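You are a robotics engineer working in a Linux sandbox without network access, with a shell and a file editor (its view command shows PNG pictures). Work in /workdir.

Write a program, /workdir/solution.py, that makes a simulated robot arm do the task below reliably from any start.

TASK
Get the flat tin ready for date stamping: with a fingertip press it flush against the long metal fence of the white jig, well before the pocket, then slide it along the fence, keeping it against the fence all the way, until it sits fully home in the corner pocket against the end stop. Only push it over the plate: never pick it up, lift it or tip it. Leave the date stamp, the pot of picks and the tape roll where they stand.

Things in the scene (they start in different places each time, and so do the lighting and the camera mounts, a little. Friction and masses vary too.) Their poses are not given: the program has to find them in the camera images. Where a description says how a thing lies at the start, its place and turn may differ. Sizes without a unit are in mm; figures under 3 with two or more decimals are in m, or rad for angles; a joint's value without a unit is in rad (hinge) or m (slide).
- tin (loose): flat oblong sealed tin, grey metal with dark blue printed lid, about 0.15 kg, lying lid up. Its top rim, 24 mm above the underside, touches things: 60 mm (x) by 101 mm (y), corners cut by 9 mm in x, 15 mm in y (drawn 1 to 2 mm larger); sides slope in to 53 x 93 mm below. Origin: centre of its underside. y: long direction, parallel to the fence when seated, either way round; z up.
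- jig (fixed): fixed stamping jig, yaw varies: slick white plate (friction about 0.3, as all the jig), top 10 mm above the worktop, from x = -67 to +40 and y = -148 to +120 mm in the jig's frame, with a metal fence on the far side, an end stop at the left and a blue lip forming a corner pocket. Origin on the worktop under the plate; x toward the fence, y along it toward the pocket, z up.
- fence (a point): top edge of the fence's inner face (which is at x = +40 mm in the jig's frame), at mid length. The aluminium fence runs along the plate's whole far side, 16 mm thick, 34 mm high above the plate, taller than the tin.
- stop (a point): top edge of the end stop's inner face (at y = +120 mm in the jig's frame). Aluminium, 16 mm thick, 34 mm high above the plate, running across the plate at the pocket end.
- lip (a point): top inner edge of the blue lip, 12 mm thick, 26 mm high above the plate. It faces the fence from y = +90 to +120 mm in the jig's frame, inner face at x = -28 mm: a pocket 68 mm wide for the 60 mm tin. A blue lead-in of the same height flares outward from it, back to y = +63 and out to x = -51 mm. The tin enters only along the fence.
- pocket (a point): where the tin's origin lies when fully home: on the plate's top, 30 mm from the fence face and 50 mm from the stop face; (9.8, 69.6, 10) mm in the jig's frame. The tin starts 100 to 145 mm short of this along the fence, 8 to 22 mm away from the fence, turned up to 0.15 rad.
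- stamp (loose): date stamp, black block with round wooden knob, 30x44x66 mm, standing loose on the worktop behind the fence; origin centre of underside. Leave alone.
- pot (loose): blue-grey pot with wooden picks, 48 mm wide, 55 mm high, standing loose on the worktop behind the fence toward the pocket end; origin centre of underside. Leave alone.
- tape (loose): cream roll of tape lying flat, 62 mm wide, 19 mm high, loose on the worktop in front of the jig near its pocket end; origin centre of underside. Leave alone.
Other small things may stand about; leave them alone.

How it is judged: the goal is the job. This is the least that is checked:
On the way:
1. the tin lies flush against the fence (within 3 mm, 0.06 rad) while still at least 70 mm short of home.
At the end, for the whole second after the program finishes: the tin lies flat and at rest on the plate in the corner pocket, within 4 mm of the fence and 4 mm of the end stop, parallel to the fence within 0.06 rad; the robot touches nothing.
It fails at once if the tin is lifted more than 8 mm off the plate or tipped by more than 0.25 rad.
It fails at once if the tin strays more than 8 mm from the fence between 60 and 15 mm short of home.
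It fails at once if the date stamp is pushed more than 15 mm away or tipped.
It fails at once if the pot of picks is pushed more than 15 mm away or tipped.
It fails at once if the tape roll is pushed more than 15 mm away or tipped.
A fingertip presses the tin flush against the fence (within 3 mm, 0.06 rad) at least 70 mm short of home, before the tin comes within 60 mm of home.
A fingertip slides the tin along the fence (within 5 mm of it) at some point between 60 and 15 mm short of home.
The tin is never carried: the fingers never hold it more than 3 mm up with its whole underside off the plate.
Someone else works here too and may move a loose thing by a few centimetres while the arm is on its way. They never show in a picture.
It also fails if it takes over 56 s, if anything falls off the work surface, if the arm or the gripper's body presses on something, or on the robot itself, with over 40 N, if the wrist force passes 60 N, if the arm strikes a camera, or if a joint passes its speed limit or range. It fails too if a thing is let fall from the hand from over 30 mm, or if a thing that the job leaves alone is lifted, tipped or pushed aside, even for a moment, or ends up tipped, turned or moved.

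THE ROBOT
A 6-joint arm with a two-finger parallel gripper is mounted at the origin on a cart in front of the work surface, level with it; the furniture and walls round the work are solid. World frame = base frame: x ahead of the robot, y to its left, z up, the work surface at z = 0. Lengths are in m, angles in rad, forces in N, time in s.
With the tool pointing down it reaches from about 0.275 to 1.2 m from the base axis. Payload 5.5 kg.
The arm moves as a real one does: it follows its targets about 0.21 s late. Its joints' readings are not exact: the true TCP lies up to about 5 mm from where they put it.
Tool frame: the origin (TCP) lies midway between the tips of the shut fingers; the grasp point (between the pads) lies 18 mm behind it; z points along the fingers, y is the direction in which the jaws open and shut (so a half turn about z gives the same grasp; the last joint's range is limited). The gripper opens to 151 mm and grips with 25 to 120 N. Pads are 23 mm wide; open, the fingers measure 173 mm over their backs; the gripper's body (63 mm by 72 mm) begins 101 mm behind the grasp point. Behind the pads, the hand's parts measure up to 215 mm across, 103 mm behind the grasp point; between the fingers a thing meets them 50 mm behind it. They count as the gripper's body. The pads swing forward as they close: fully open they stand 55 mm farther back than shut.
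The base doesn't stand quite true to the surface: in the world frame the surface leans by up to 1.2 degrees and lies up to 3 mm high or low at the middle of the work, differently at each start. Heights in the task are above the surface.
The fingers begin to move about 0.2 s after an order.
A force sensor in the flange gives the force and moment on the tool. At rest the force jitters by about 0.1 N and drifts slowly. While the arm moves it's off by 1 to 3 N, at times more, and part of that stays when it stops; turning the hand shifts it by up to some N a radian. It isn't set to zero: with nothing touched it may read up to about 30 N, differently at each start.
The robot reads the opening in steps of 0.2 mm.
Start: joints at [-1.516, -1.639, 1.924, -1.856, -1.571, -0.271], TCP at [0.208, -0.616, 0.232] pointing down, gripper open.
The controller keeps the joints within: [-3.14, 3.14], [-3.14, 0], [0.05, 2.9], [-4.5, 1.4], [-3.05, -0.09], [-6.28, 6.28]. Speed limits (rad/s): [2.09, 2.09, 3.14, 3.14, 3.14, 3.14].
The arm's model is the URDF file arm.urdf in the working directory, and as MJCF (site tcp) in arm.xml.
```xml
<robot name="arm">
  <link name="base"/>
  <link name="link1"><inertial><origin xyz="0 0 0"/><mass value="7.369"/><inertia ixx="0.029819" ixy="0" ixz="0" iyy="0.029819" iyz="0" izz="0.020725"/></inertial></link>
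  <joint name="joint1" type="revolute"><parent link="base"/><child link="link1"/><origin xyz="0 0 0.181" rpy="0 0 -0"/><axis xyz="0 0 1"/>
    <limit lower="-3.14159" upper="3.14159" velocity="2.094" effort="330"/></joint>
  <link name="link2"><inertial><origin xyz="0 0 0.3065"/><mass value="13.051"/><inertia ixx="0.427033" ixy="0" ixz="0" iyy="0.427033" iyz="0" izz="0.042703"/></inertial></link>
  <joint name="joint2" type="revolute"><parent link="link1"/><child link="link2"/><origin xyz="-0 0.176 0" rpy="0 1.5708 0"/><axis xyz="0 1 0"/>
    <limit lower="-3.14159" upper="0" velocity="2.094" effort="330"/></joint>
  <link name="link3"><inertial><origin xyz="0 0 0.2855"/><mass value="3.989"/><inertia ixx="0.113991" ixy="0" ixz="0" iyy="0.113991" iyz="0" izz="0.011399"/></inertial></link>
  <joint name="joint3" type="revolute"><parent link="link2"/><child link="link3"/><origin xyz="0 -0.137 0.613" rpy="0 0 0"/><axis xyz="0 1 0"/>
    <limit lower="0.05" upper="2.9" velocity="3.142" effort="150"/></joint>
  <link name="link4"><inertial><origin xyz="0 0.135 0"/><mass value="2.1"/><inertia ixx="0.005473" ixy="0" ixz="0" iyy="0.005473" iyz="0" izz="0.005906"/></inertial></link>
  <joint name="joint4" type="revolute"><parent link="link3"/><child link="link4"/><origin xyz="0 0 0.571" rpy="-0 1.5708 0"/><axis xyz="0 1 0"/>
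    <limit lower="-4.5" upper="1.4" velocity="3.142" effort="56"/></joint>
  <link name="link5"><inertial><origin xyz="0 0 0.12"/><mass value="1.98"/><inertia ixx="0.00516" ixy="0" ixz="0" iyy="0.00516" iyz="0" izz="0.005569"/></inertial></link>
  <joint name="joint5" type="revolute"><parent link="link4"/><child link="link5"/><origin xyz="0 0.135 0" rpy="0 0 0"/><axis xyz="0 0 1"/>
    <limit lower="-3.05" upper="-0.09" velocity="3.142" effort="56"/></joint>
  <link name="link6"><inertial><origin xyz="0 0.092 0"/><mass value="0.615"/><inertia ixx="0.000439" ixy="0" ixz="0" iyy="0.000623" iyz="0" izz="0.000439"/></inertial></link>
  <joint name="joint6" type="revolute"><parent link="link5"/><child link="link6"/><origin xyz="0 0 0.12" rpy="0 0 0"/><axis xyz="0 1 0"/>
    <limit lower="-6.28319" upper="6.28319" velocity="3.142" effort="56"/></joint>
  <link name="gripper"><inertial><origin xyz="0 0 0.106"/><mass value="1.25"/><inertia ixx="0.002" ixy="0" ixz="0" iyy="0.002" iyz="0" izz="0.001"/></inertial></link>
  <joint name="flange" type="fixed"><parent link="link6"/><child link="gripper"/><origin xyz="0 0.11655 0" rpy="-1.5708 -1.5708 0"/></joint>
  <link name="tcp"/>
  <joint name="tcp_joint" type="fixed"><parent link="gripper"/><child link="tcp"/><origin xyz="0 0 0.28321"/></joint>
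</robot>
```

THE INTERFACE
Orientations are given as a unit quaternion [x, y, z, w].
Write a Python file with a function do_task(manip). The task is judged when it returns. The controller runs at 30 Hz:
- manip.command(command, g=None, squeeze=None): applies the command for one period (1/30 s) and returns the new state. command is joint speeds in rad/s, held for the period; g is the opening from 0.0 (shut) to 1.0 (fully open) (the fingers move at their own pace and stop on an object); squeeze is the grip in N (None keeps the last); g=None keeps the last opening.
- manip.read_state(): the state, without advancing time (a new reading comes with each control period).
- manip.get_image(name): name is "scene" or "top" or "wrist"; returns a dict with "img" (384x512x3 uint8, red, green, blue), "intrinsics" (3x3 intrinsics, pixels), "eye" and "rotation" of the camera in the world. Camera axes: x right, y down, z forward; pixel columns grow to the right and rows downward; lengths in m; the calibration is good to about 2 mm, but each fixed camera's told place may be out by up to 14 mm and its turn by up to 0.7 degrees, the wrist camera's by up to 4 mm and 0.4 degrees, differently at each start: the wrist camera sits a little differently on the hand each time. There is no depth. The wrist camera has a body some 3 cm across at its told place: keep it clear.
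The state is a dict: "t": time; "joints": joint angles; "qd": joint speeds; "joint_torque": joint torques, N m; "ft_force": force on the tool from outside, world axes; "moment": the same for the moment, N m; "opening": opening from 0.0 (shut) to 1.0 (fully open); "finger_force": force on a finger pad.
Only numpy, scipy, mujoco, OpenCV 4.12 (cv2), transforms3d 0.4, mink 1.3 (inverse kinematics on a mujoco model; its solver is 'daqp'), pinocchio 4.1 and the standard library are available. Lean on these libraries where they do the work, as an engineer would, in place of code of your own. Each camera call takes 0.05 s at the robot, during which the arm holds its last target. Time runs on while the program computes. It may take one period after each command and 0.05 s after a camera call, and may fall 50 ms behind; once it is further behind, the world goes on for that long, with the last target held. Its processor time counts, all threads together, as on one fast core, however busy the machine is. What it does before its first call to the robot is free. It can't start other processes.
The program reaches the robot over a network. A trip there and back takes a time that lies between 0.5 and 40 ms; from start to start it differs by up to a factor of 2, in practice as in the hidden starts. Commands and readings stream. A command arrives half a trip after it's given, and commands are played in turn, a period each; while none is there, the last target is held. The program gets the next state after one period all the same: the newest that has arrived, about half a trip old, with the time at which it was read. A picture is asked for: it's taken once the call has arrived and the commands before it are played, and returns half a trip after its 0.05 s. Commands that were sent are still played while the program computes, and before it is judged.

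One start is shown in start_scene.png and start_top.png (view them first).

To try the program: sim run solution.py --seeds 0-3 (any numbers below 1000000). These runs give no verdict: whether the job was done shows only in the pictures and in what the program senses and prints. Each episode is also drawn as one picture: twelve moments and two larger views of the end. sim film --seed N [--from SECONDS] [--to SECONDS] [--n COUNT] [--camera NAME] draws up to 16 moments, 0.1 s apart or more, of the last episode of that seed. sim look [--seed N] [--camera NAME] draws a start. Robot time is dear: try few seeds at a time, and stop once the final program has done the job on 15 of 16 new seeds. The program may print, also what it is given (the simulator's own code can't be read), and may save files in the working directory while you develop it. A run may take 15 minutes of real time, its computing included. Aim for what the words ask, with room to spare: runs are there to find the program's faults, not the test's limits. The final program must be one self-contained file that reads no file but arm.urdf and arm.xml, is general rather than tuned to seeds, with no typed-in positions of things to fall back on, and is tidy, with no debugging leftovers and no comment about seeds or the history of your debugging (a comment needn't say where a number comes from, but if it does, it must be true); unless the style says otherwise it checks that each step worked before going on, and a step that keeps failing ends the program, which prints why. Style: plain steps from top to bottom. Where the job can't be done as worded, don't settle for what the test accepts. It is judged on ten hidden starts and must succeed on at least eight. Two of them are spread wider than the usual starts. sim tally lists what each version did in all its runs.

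View /workdir/start_scene.png

View /workdir/start_top.png

```bash
cd /workdir; ls -la; cat arm.xml; sim --help; sim run --help; sim look --help; sim film --help; nproc
```

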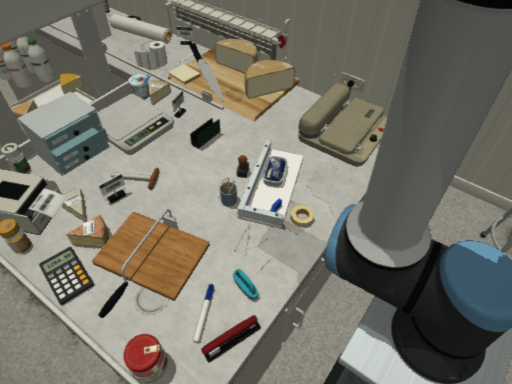

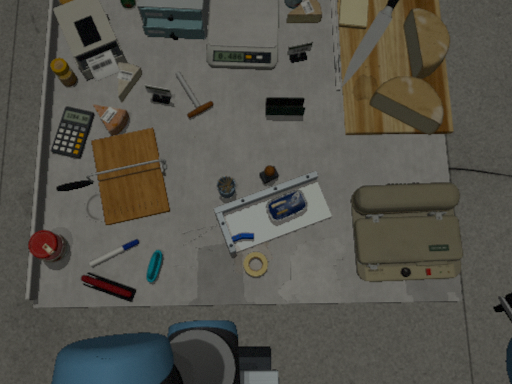

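```text
total 576
drwxr-xr-x  3 agent agent   4096 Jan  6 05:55 .
drwxr-xr-x 23 root  root    4096 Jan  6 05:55 ..
-rw-r--r--  1 agent agent   2863 Jan  1  1970 arm.urdf
-rw-r--r--  1 agent agent   1917 Jan  1  1970 arm.xml
drwxr-xr-x  2 agent agent   4096 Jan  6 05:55 pics
-rw-r--r--  1 agent agent 283412 Jan  1  1970 start_scene.png
-rw-r--r--  1 agent agent 281882 Jan  1  1970 start_top.png
<mujoco model="arm">
  <compiler angle="radian" eulerseq="XYZ"/>
  <worldbody>
    <body name="link1" pos="0 0 0.181" euler="0 0 -0">
      <joint name="joint1" axis="0 0 1" range="-3.14159 3.14159" armature="7.42"/>
      <inertial pos="0 0 0" mass="7.369" fullinertia="0.029819 0.029819 0.020725 0 0 0"/>
      <body name="link2" pos="-0 0.176 0" euler="0 1.5708 0">
        <joint name="joint2" axis="0 1 0" range="-3.14159 0" armature="7.43"/>
        <inertial pos="0 0 0.3065" mass="13.051" fullinertia="0.427033 0.427033 0.042703 0 0 0"/>
        <body name="link3" pos="0 -0.137 0.613" euler="0 0 0">
          <joint name="joint3" axis="0 1 0" range="0.05 2.9" armature="2.79"/>
          <inertial pos="0 0 0.2855" mass="3.989" fullinertia="0.113991 0.113991 0.011399 0 0 0"/>
          <body name="link4" pos="0 0 0.571" euler="-0 1.5708 0">
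            <joint name="joint4" axis="0 1 0" range="-4.5 1.4" armature="0.85"/>
            <inertial pos="0 0.135 0" mass="2.1" fullinertia="0.005473 0.005473 0.005906 0 0 0"/>
            <body name="link5" pos="0 0.135 0" euler="0 0 0">
              <joint name="joint5" axis="0 0 1" range="-3.05 -0.09" armature="0.842"/>
              <inertial pos="0 0 0.12" mass="1.98" fullinertia="0.00516 0.00516 0.005569 0 0 0"/>
              <body name="link6" pos="0 0 0.12" euler="0 0 0">
                <joint name="joint6" axis="0 1 0" range="-6.28319 6.28319" armature="0.833"/>
                <inertial pos="0 0.092 0" mass="0.615" fullinertia="0.000439 0.000623 0.000439 0 0 0"/>
                <body name="gripper" pos="0 0.11655 0" euler="-1.5708 -1.5708 0">
                  <inertial pos="0 0 0.106" mass="1.25" diaginertia="0.002 0.002 0.001"/>
                  <site name="tcp" pos="0 0 0.28321"/>
                </body>
              </body>
            </body>
          </body>
        </body>
      </body>
    </body>
  </worldbody>
</mujoco>usage: sim [-h] {run,look,film,tally} ...

positional arguments:
  {run,look,film,tally}

options:
  -h, --help            show this help message and exit
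usage: sim run [-h] [--seeds SEEDS] [--film] program

positional arguments:
  program

options:
  -h, --help     show this help message and exit
  --seeds SEEDS
  --film
usage: sim look [-h] [--seed SEED] [--camera CAMERA]

options:
  -h, --help       show this help message and exit
  --seed SEED
  --camera CAMERA
usage: sim film [-h] [--seed SEED] [--from START] [--to STOP] [--n N]
                [--camera CAMERA]

options:
  -h, --help       show this help message and exit
  --seed SEED
  --from START
  --to STOP
  --n N
  --camera CAMERA
4
```

```bash
cd /workdir; for s in 1 2 3 4 5 6; do sim look --seed $s --camera top; done; sim look --seed 1 --camera wrist; ls pics; sim tally
```

```text
picture: /workdir/pics/look_1.png
picture: /workdir/pics/look_2.png
picture: /workdir/pics/look_3.png
picture: /workdir/pics/look_4.png
picture: /workdir/pics/look_5.png
picture: /workdir/pics/look_6.png
picture: /workdir/pics/look_7.png
look_1.png
look_2.png
look_3.png
look_4.png
look_5.png
look_6.png
look_7.png
no runs yet
```

```bash
cd /workdir; python -c "
import cv2,numpy as np
im=[cv2.imread(f'pics/look_{i}.png') for i in range(1,8)]
print([i.shape for i in im])
cv2.imwrite('m.png',np.vstack([np.hstack(im[:3]),np.hstack(im[3:6])]))"
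```

View /workdir/m.png

View /workdir/pics/look_7.png

```text
[(384, 512, 3), (384, 512, 3), (384, 512, 3), (384, 512, 3), (384, 512, 3), (384, 512, 3), (384, 512, 3)]
```

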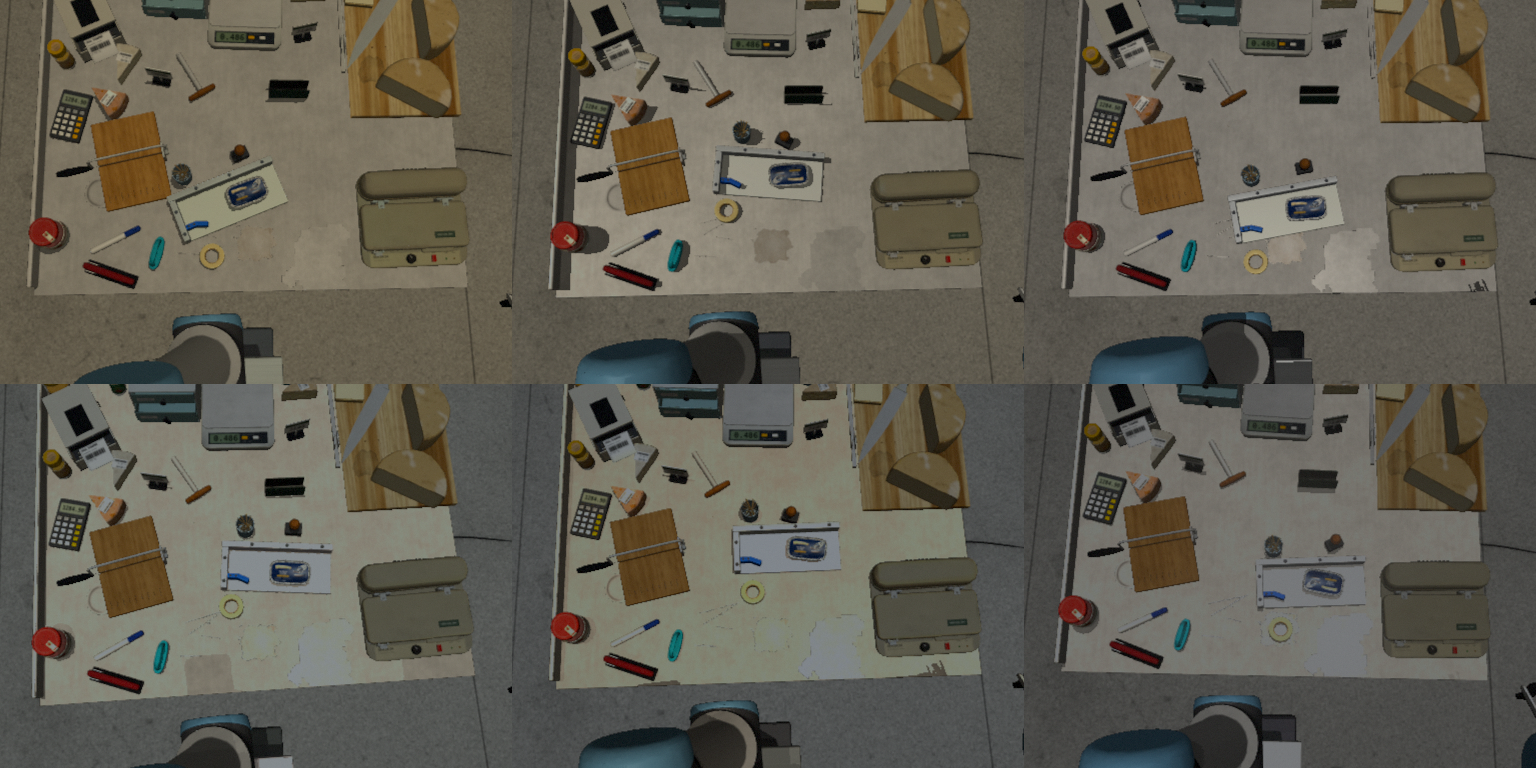

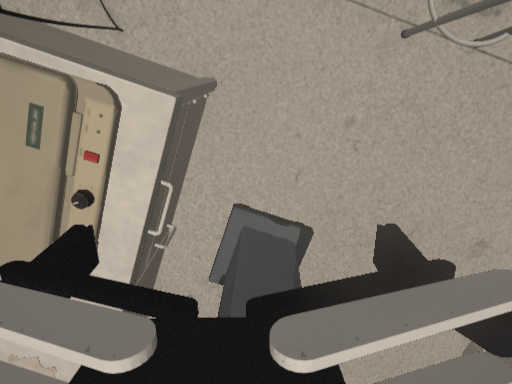

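```bash
cd /workdir; mkdir -p d; cat > probe.py <<'E'
import numpy as np, pickle, time, mujoco
def do_task(manip):
    m=mujoco.MjModel.from_xml_path('arm.xml'); d=mujoco.MjData(m)
    s=manip.read_state(); print(s)
    d.qpos[:]=s['joints']; mujoco.mj_kinematics(m,d); R=d.site_xmat[0].reshape(3,3); p=d.site_xpos[0]
    print(p,R)
    out={}
    for n in ['top','scene','wrist']:
        c=manip.get_image(n); out[n]=c
        print(n,{k:v for k,v in c.items() if k!='img'})
    print(R.T@(c['eye']-p), R.T@c['rotation'])
    pickle.dump(out,open(f'd/p_{time.time():.0f}.pk','wb'))
E
sim run probe.py --seeds 1; ls d pics
```

```text
seed 1: stopped at 0.16 s: the program stopped with an error, or used up its computing time (0.16 s)
  peaks (forces smoothed over 0.04 s; joint_speed as a share of its limit): {'wrist_N': 0.02, 'joint_speed': 0.0}
  printed:
    Traceback (most recent call last):
      File "/workdir/probe.py", line 11, in do_task
        print(R.T@(c['eye']-p), R.T@c['rotation'])
                                ~~~^~~~~~~~~~~~~~
    ValueError: matmul: Input operand 1 has a mismatch in its core dimension 0, with gufunc signature (n?,k),(k,m?)->(n?,m?) (size 4 is different from 3)
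    {'t': 0.0, 'joints': array([-1.51599958, -1.63869883,  1.92420018, -1.85630139, -1.57079883,
           -0.27099896]), 'qd': array([-0.00028539,  0.00021154, -0.00038649, -0.00014489,  0.0015771 ,
            0.00076673]), 'joint_torque': array([ 7.33050485e-01, -4.04016808e+01, -4.70805883e+01, -4.53558535e+00,
            8.56713752e-02,  2.80516634e-02]), 'ft_force': array([ 0.41690153, -4.6489423 , -1.85076583]), 'moment': array([0.01234997, 0.00288321, 0.00604917]), 'finger_force': 0.0, 'opening': 1.0001923076923076}
    [ 0.20803856 -0.61582468  0.23200945] [[ 3.20066213e-01 -9.47395176e-01 -6.18064943e-06]
     [-9.47395176e-01 -3.20066213e-01  2.30810757e-06]
     [-4.16490704e-06  5.11677021e-06 -1.00000000e+00]]
    top {'intrinsics': array([[525.23538495,   0.        , 247.84113827],
           [  0.        , 525.23538495, 195.80410492],
           [  0.        ,   0.        ,   1.        ]]), 'eye': array([ 0.3215783 , -0.06185976,  1.34130552]), 'rotation': array([-0.6980806 ,  0.7113168 , -0.05829954,  0.05755905])}
    scene {'intrinsics': array([[394.07700831,   0.        , 259.77498277],
           [  0.        , 394.07700831, 184.54402316],
           [  0.        ,   0.        ,   1.        ]]), 'eye': array([0.1839413 , 0.50302869, 0.88090273]), 'rotation': array([-0.29542218,  0.89333385, -0.32270318,  0.10267919])}
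    wrist {'intrinsics': array([[346.90478312,   0.        , 259.41002957],
           [  0.        , 346.90478312, 186.94042233],
           [  0.        ,   0.        ,   1.        ]]), 'eye': array([ 0.22692403, -0.70348501,  0.45445015]), 'rotation': array([-0.1599053 ,  0.97296532,  0.16445094, -0.02691977])}
1 run
d:

pics:
look_1.png
look_2.png
look_3.png
look_4.png
look_5.png
look_6.png
look_7.png
```

```bash
cd /workdir; cat > base.py <<'E'
import numpy as np, mujoco, cv2
from scipy.spatial.transform import Rotation as Rot
DT=1/30
class Arm:
    def __init__(s,manip):
        s.m=mujoco.MjModel.from_xml_path('arm.xml'); s.d=mujoco.MjData(s.m); s.manip=manip
        s.state=manip.read_state(); s.q=s.state['joints'].copy(); s.log=[]
    def fk(s,q):
        s.d.qpos[:]=q; mujoco.mj_kinematics(s.m,s.d); return s.d.site_xpos[0].copy(), s.d.site_xmat[0].reshape(3,3).copy()
    def ik(s,p,R):
        q=s.q.copy(); J=np.zeros((6,6))
        for _ in range(4):
            p0,R0=s.fk(q); mujoco.mj_comPos(s.m,s.d); mujoco.mj_jacSite(s.m,s.d,J[:3],J[3:],0)
            q+=np.linalg.solve(J,np.r_[p-p0,Rot.from_matrix(R@R0.T).as_rotvec()])
        return q
    def step(s,q,g=0.):
        v=np.clip((q-s.q)/DT,-1.5,1.5); s.q=s.q+v*DT; s.state=s.manip.command(v,g=g)
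        s.log.append(np.r_[s.state['t'],s.fk(s.q)[0],s.fk(s.state['joints'])[0],s.state['ft_force'],s.state['moment']])
    def move(s,p,R,T):
        p0,R0=s.fk(s.q); w=Rot.from_matrix(R@R0.T).as_rotvec(); n=int(T/DT)
        for i in range(1,n+1):
            u=i/n; u=u**3*(10-15*u+6*u*u)
            s.step(s.ik(p0+u*(np.array(p)-p0),Rot.from_rotvec(u*w).as_matrix()@R0))
    def wait(s,T):
        for _ in range(int(T/DT)): s.step(s.q)
def down(a): return np.array([[np.cos(a),np.sin(a),0],[np.sin(a),-np.cos(a),0],[0,0,-1]])
E
cat > probe.py <<'E'
import pickle,time,sys
sys.path.insert(0,'/workdir')
from base import *
def do_task(manip):
    a=Arm(manip); out=[]
    def snap(n):
        c=manip.get_image(n); c['name']=n; c['q']=a.state['joints']; c['tcp']=a.fk(c['q']); out.append(c)
    snap('top'); snap('scene')
    a.move([0.5,-0.11,0.22],down(0),3); a.wait(.6); snap('wrist');snap('scene');snap('top')
    a.move([0.5,-0.11,0.11],down(0),1.2); a.wait(.6); snap('wrist');snap('scene')
    a.move([0.53,-0.16,0.11],down(np.pi/2),2); a.wait(.6); snap('wrist');snap('scene')
    for c in out:
        if c['name']=='wrist':
            p,R=c['tcp']; print(R.T@(c['eye']-p), Rot.from_matrix(R.T@Rot.from_quat(c['rotation']).as_matrix()).as_rotvec())
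    pickle.dump((out,np.array(a.log)),open(f'd/p_{time.time():.0f}.pk','wb'))
E
sim run probe.py --seeds 1-2; ls d pics
```

```text
seed 1: ran (9.78 s)
  peaks (forces smoothed over 0.04 s; joint_speed as a share of its limit): {'wrist_N': 0.72, 'joint_speed': 0.47}
  printed:
    [ 0.08909421  0.01016803 -0.22244012] [-0.26258928 -0.26292915  1.55479687]
    [ 0.0890936   0.01016887 -0.22243998] [-0.2625917  -0.26293017  1.55479369]
    [ 0.08909276  0.01016647 -0.22243899] [-0.26259769 -0.26293829  1.55478994]
seed 2: ran (9.82 s)
  peaks (forces smoothed over 0.04 s; joint_speed as a share of its limit): {'wrist_N': 0.71, 'joint_speed': 0.47}
  printed:
    [ 0.08909164  0.01016055 -0.22244358] [-0.26258603 -0.26292643  1.55479137]
    [ 0.08909275  0.01016036 -0.22244015] [-0.26258417 -0.26292588  1.55478931]
    [ 0.08908983  0.01016027 -0.22243977] [-0.26259878 -0.2629367   1.55477779]
seed 1 drawn, picture: /workdir/pics/film_3_1.png
seed 2 drawn, picture: /workdir/pics/film_3_2.png
2 run
d:
p_1799215085.pk

pics:
film_3_1.png
film_3_2.png
look_1.png
look_2.png
look_3.png
look_4.png
look_5.png
look_6.png
look_7.png
```

```bash
cd /workdir; python -c "
import pickle,cv2,numpy as np,glob
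o,l=pickle.load(open(glob.glob('d/*.pk')[0],'rb'))
im=[cv2.resize(c['img'][...,::-1],None,fx=1.5,fy=1.5,interpolation=cv2.INTER_CUBIC) for c in o]
for c in o: print(c['name'],c['intrinsics'].ravel()[[0,2,5]],c['eye'])
cv2.imwrite('m.png',np.vstack([np.hstack([im[2],im[5]]),np.hstack([im[7],im[8]])]))
np.set_printoptions(precision=4,suppress=True,linewidth=200); print(l[::5,:10])
"
```

View /workdir/m.png

View /workdir/pics/film_3_1.png

```text
top [525.23538495 247.84113827 195.80410492] [ 0.3215783  -0.06185976  1.34130552]
scene [394.07700831 259.77498277 184.54402316] [0.1839413  0.50302869 0.88090273]
wrist [346.90478312 259.41002957 186.94042233] [ 0.5890831  -0.12018552  0.44244056]
scene [394.07700831 259.77498277 184.54402316] [0.1839413  0.50302869 0.88090273]
top [525.23538495 247.84113827 195.80410492] [ 0.3215783  -0.06185976  1.34130552]
wrist [346.90478312 259.41002957 186.94042233] [ 0.58909263 -0.12016627  0.33247419]
scene [394.07700831 259.77498277 184.54402316] [0.1839413  0.50302869 0.88090273]
wrist [346.90478312 259.41002957 186.94042233] [ 0.54017755 -0.07090392  0.33243948]
scene [394.07700831 259.77498277 184.54402316] [0.1839413  0.50302869 0.88090273]
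[[ 0.1417  0.208  -0.6158  0.232   0.208  -0.6158  0.232   0.4822 -4.7414 -1.8727]
 [ 0.3083  0.2088 -0.6145  0.232   0.2081 -0.6157  0.232   0.401  -4.2698 -1.8392]
 [ 0.475   0.2124 -0.6082  0.2318  0.209  -0.6142  0.232   0.4693 -4.1326 -1.5577]
 [ 0.6417  0.2204 -0.5944  0.2315  0.2123 -0.6084  0.2318  0.452  -4.6195 -2.2253]
 [ 0.8083  0.2334 -0.572   0.231   0.2196 -0.5959  0.2315  0.2318 -4.9556 -1.7724]
 [ 0.975   0.2515 -0.5406  0.2302  0.2318 -0.5751  0.2311  1.5681 -4.9314 -1.9963]
 [ 1.1417  0.2742 -0.5012  0.2293  0.249  -0.5459  0.2305 -0.6686 -4.158  -3.0366]
 [ 1.3083  0.3007 -0.4553  0.2282  0.271  -0.5085  0.2298  0.6478 -2.7997  0.0778]
 [ 1.475   0.3298 -0.4048  0.227   0.2969 -0.4644  0.2288  2.9442 -1.8688 -1.0958]
 [ 1.6417  0.3601 -0.3524  0.2258  0.3256 -0.4155  0.2276  0.561   0.187  -2.5035]
 [ 1.8083  0.3901 -0.3004  0.2245  0.3556 -0.3642  0.2263  1.5273 -0.0618 -0.5838]
 [ 1.975   0.4183 -0.2515  0.2234  0.3853 -0.3127  0.225   2.7262 -0.0403 -1.4027]
 [ 2.1417  0.4434 -0.208   0.2223  0.4135 -0.2637  0.2237  2.8238  2.625  -2.6521]
 [ 2.3083  0.4644 -0.1716  0.2215  0.4387 -0.2194  0.2226  4.2006  0.8753 -0.9426]
 [ 2.475   0.4805 -0.1438  0.2208  0.4599 -0.1818  0.2217  3.1763  1.4158 -2.6533]
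 [ 2.6417  0.4914 -0.1249  0.2204  0.4766 -0.1521  0.221   3.6469  2.1674 -1.0717]
 [ 2.8083  0.4975 -0.1143  0.2201  0.4883 -0.131   0.2205  2.9004  2.0364 -0.8397]
 [ 2.975   0.4998 -0.1104  0.22    0.4954 -0.1183  0.2202  1.7471  2.2282 -2.0372]
 [ 3.1417  0.5    -0.11    0.22    0.4986 -0.1124  0.2201  2.8034  2.7097 -1.9244]
 [ 3.3083  0.5    -0.11    0.22    0.4997 -0.1106  0.22    2.4544  2.3067 -2.135 ]
 [ 3.475   0.5    -0.11    0.22    0.4999 -0.1101  0.22    2.6308  2.0367 -1.6761]
 [ 3.6417  0.5    -0.11    0.22    0.5    -0.11    0.22    2.8208  2.4067 -2.0289]
 [ 3.9667  0.5    -0.11    0.2194  0.5    -0.11    0.22    2.7813  2.3241 -1.9359]
 [ 4.1333  0.5    -0.11    0.2116  0.5001 -0.11    0.2189  2.6868  2.2541 -1.9271]
 [ 4.3     0.5    -0.11    0.1922  0.5002 -0.1101  0.2116  2.6405  2.4562 -0.9432]
 [ 4.4667  0.5    -0.11    0.165   0.5003 -0.1102  0.1946  2.532   1.9962 -1.3991]
 [ 4.6333  0.5    -0.11    0.1378  0.5004 -0.1103  0.17    4.2737  2.0558 -1.4587]
 [ 4.8     0.5    -0.11    0.1184  0.5003 -0.1102  0.1441  3.1928  2.3713 -1.4247]
 [ 4.9667  0.5    -0.11    0.1106  0.5001 -0.1101  0.1243  2.5538  0.5083 -2.375 ]
 [ 5.1333  0.5    -0.11    0.11    0.4999 -0.11    0.1141  3.4568  2.5646 -1.4238]
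 [ 5.3     0.5    -0.11    0.11    0.4999 -0.11    0.1109  2.642   2.3825 -1.3276]
 [ 5.4667  0.5    -0.11    0.11    0.5    -0.11    0.1102  2.3749  2.4413 -1.0103]
 [ 5.6333  0.5    -0.11    0.11    0.5    -0.11    0.11    2.7922  2.4661 -1.0285]
 [ 5.9083  0.5001 -0.1101  0.11    0.5    -0.11    0.11    2.3496  2.4424 -1.1497]
 [ 6.075   0.5008 -0.1113  0.11    0.5001 -0.1102  0.11    2.5605  2.0752 -0.5859]
 [ 6.2417  0.5026 -0.1143  0.11    0.5008 -0.1113  0.11    1.8448  3.012  -1.1043]
 [ 6.4083  0.5056 -0.1193  0.11    0.5024 -0.114   0.11    2.2152  3.5839 -0.9645]
 [ 6.575   0.5095 -0.1259  0.11    0.5051 -0.1186  0.11    1.1306  4.4504 -1.4439]
 [ 6.7417  0.5141 -0.1334  0.11    0.5088 -0.1247  0.11    1.1302  3.1246 -0.8351]
 [ 6.9083  0.5187 -0.1412  0.11    0.5132 -0.1319  0.11   -0.8093  4.9724 -2.6748]
 [ 7.075   0.5229 -0.1482  0.11    0.5177 -0.1394  0.11   -1.5503  5.9359 -0.8739]
 [ 7.2417  0.5263 -0.1539  0.11    0.5219 -0.1465  0.11   -2.7058  5.3198 -2.9094]
 [ 7.4083  0.5286 -0.1577  0.11    0.5254 -0.1524  0.11   -3.8983  5.1506 -1.211 ]
 [ 7.575   0.5297 -0.1596  0.11    0.5279 -0.1565  0.11   -4.2059  5.5378 -1.4541]
 [ 7.7417  0.53   -0.16    0.11    0.5293 -0.1588  0.11   -3.9825  5.1028 -0.3971]
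 [ 7.9083  0.53   -0.16    0.11    0.5298 -0.1597  0.11   -4.2379  5.3196 -1.7264]
 [ 8.075   0.53   -0.16    0.11    0.53   -0.1599  0.11   -4.2207  5.4708 -1.184 ]
 [ 8.2417  0.53   -0.16    0.11    0.53   -0.16    0.11   -4.3019  5.4247 -1.1906]]
```

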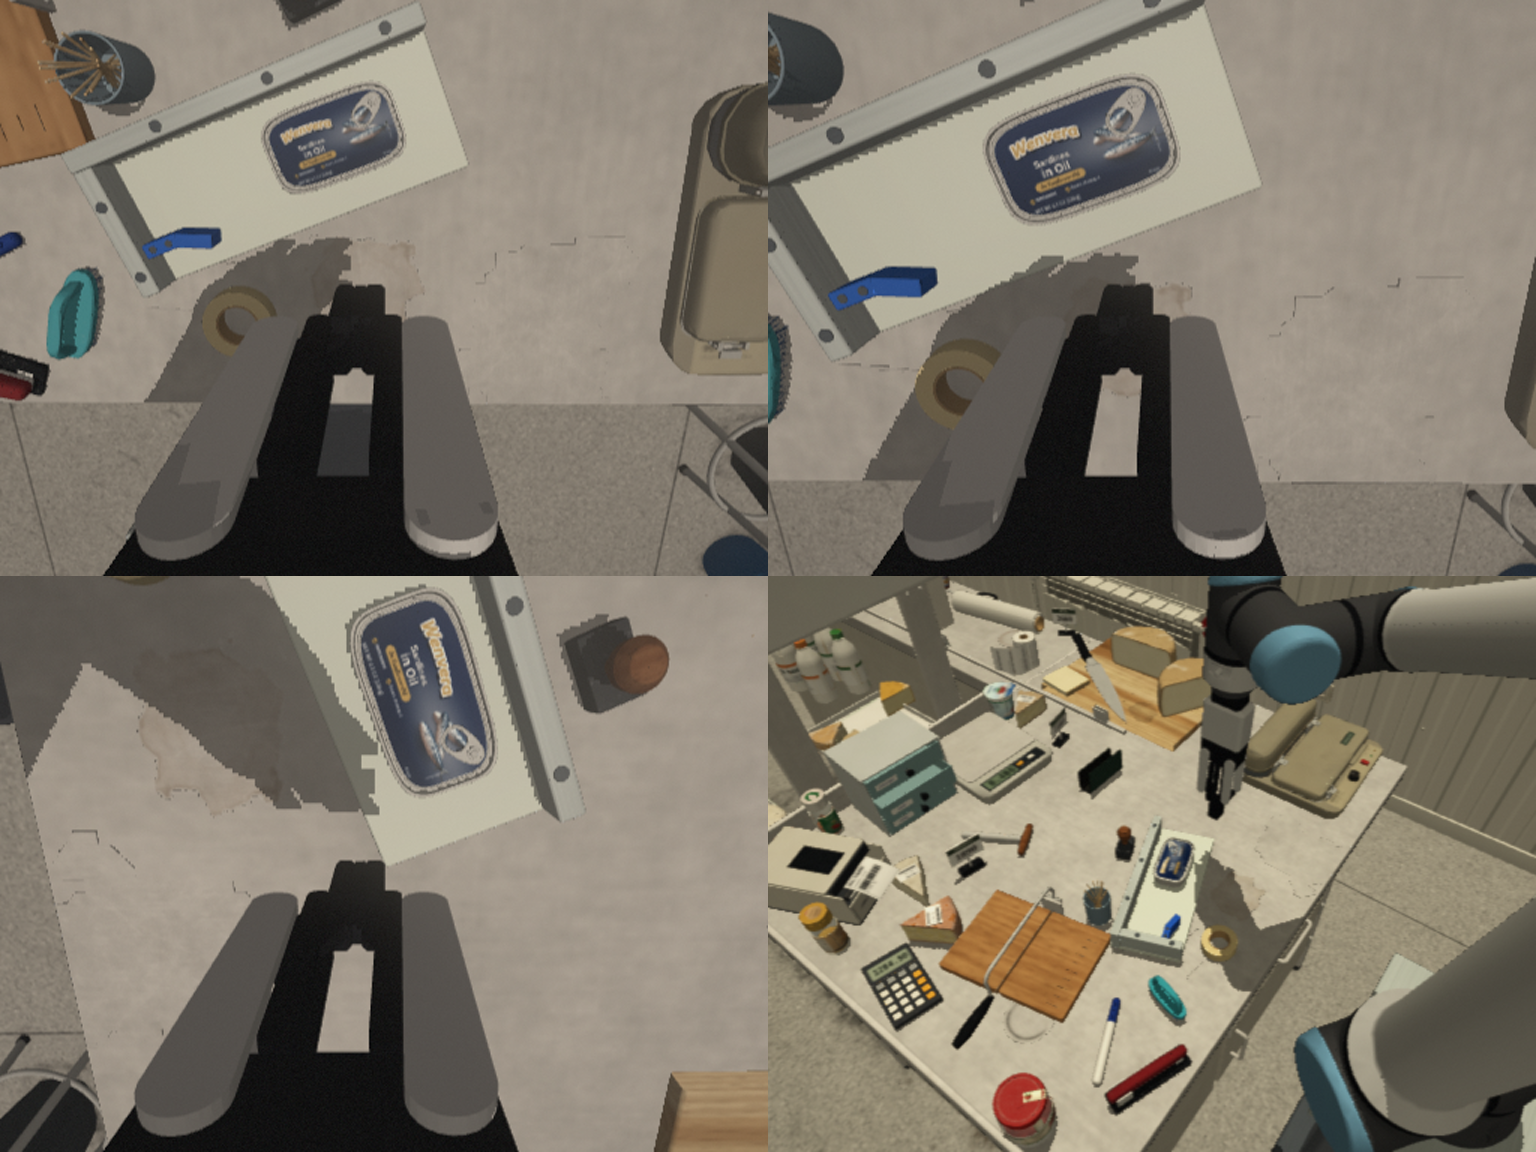

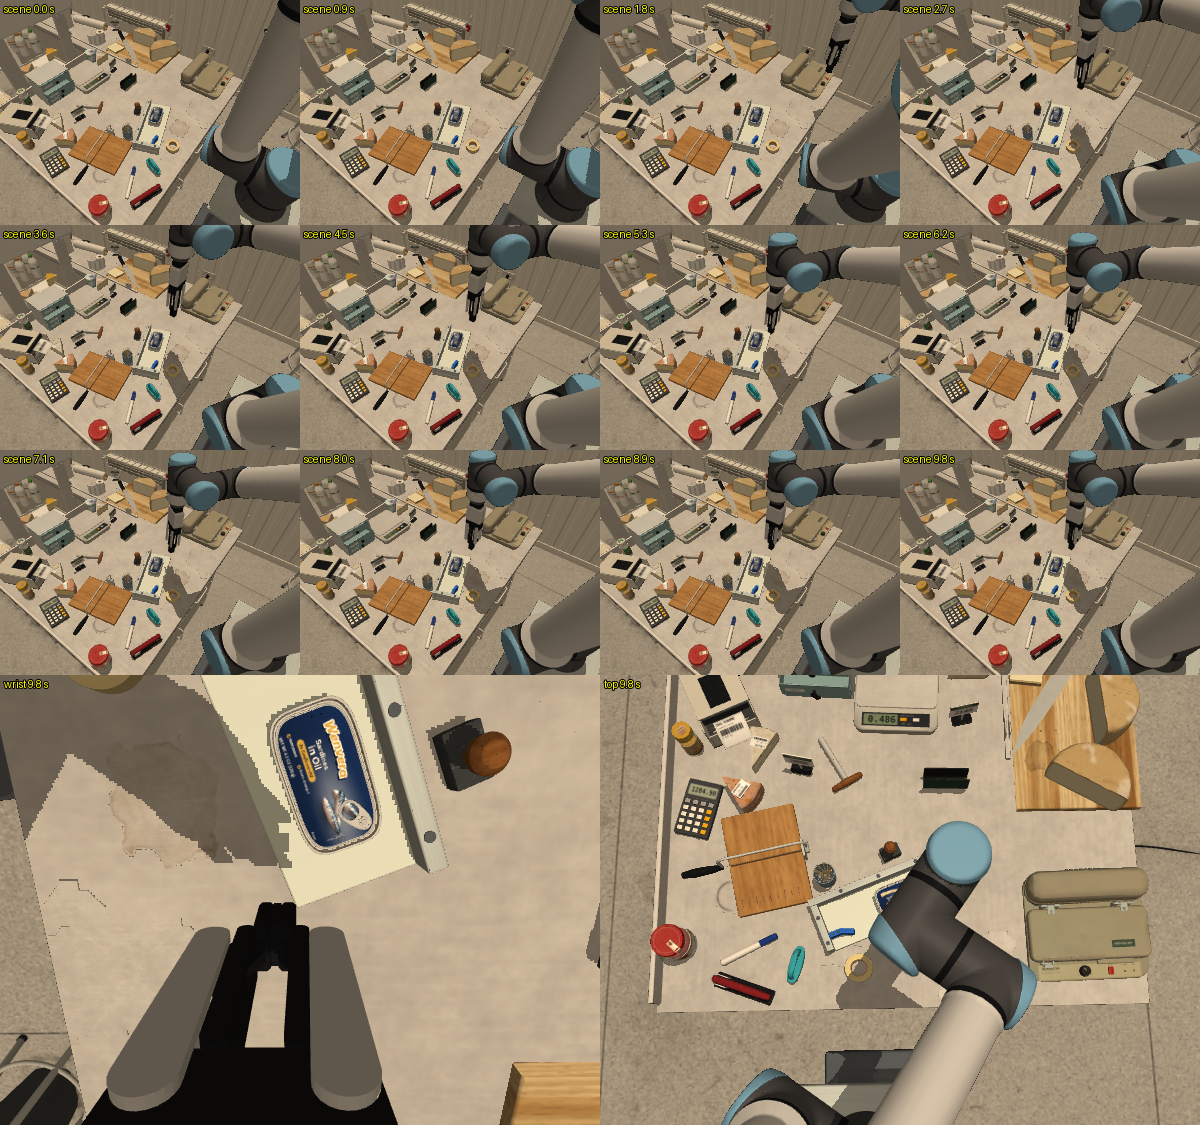

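```bash
cd /workdir; for s in 7 8 9 10 11 12 13 14 15 16 17 18 19 20 21 22 23 24; do sim look --seed $s --camera top; done | tail -1; python -c "
import cv2,numpy as np,glob
fs=sorted(glob.glob('pics/look_*.png'),key=lambda f:int(f[10:-4])); fs=[f for f in fs if f!='pics/look_7.png']
im=[cv2.resize(cv2.imread(f)[100:292,150:390],None,fx=1.3,fy=1.3,interpolation=cv2.INTER_CUBIC) for f in fs]
print(len(im))
cv2.imwrite('m.png',np.vstack([np.hstack(im[i:i+6]) for i in range(0,24,6)]))
import pickle
o,l=pickle.load(open(glob.glob('d/*.pk')[0],'rb'))
cv2.imwrite('m2.png',cv2.resize(o[5]['img'][:256,:340,::-1],None,fx=4,fy=4,interpolation=cv2.INTER_CUBIC))
"
```

View /workdir/m.png

View /workdir/m2.png

```text
picture: /workdir/pics/look_25.png
24
```

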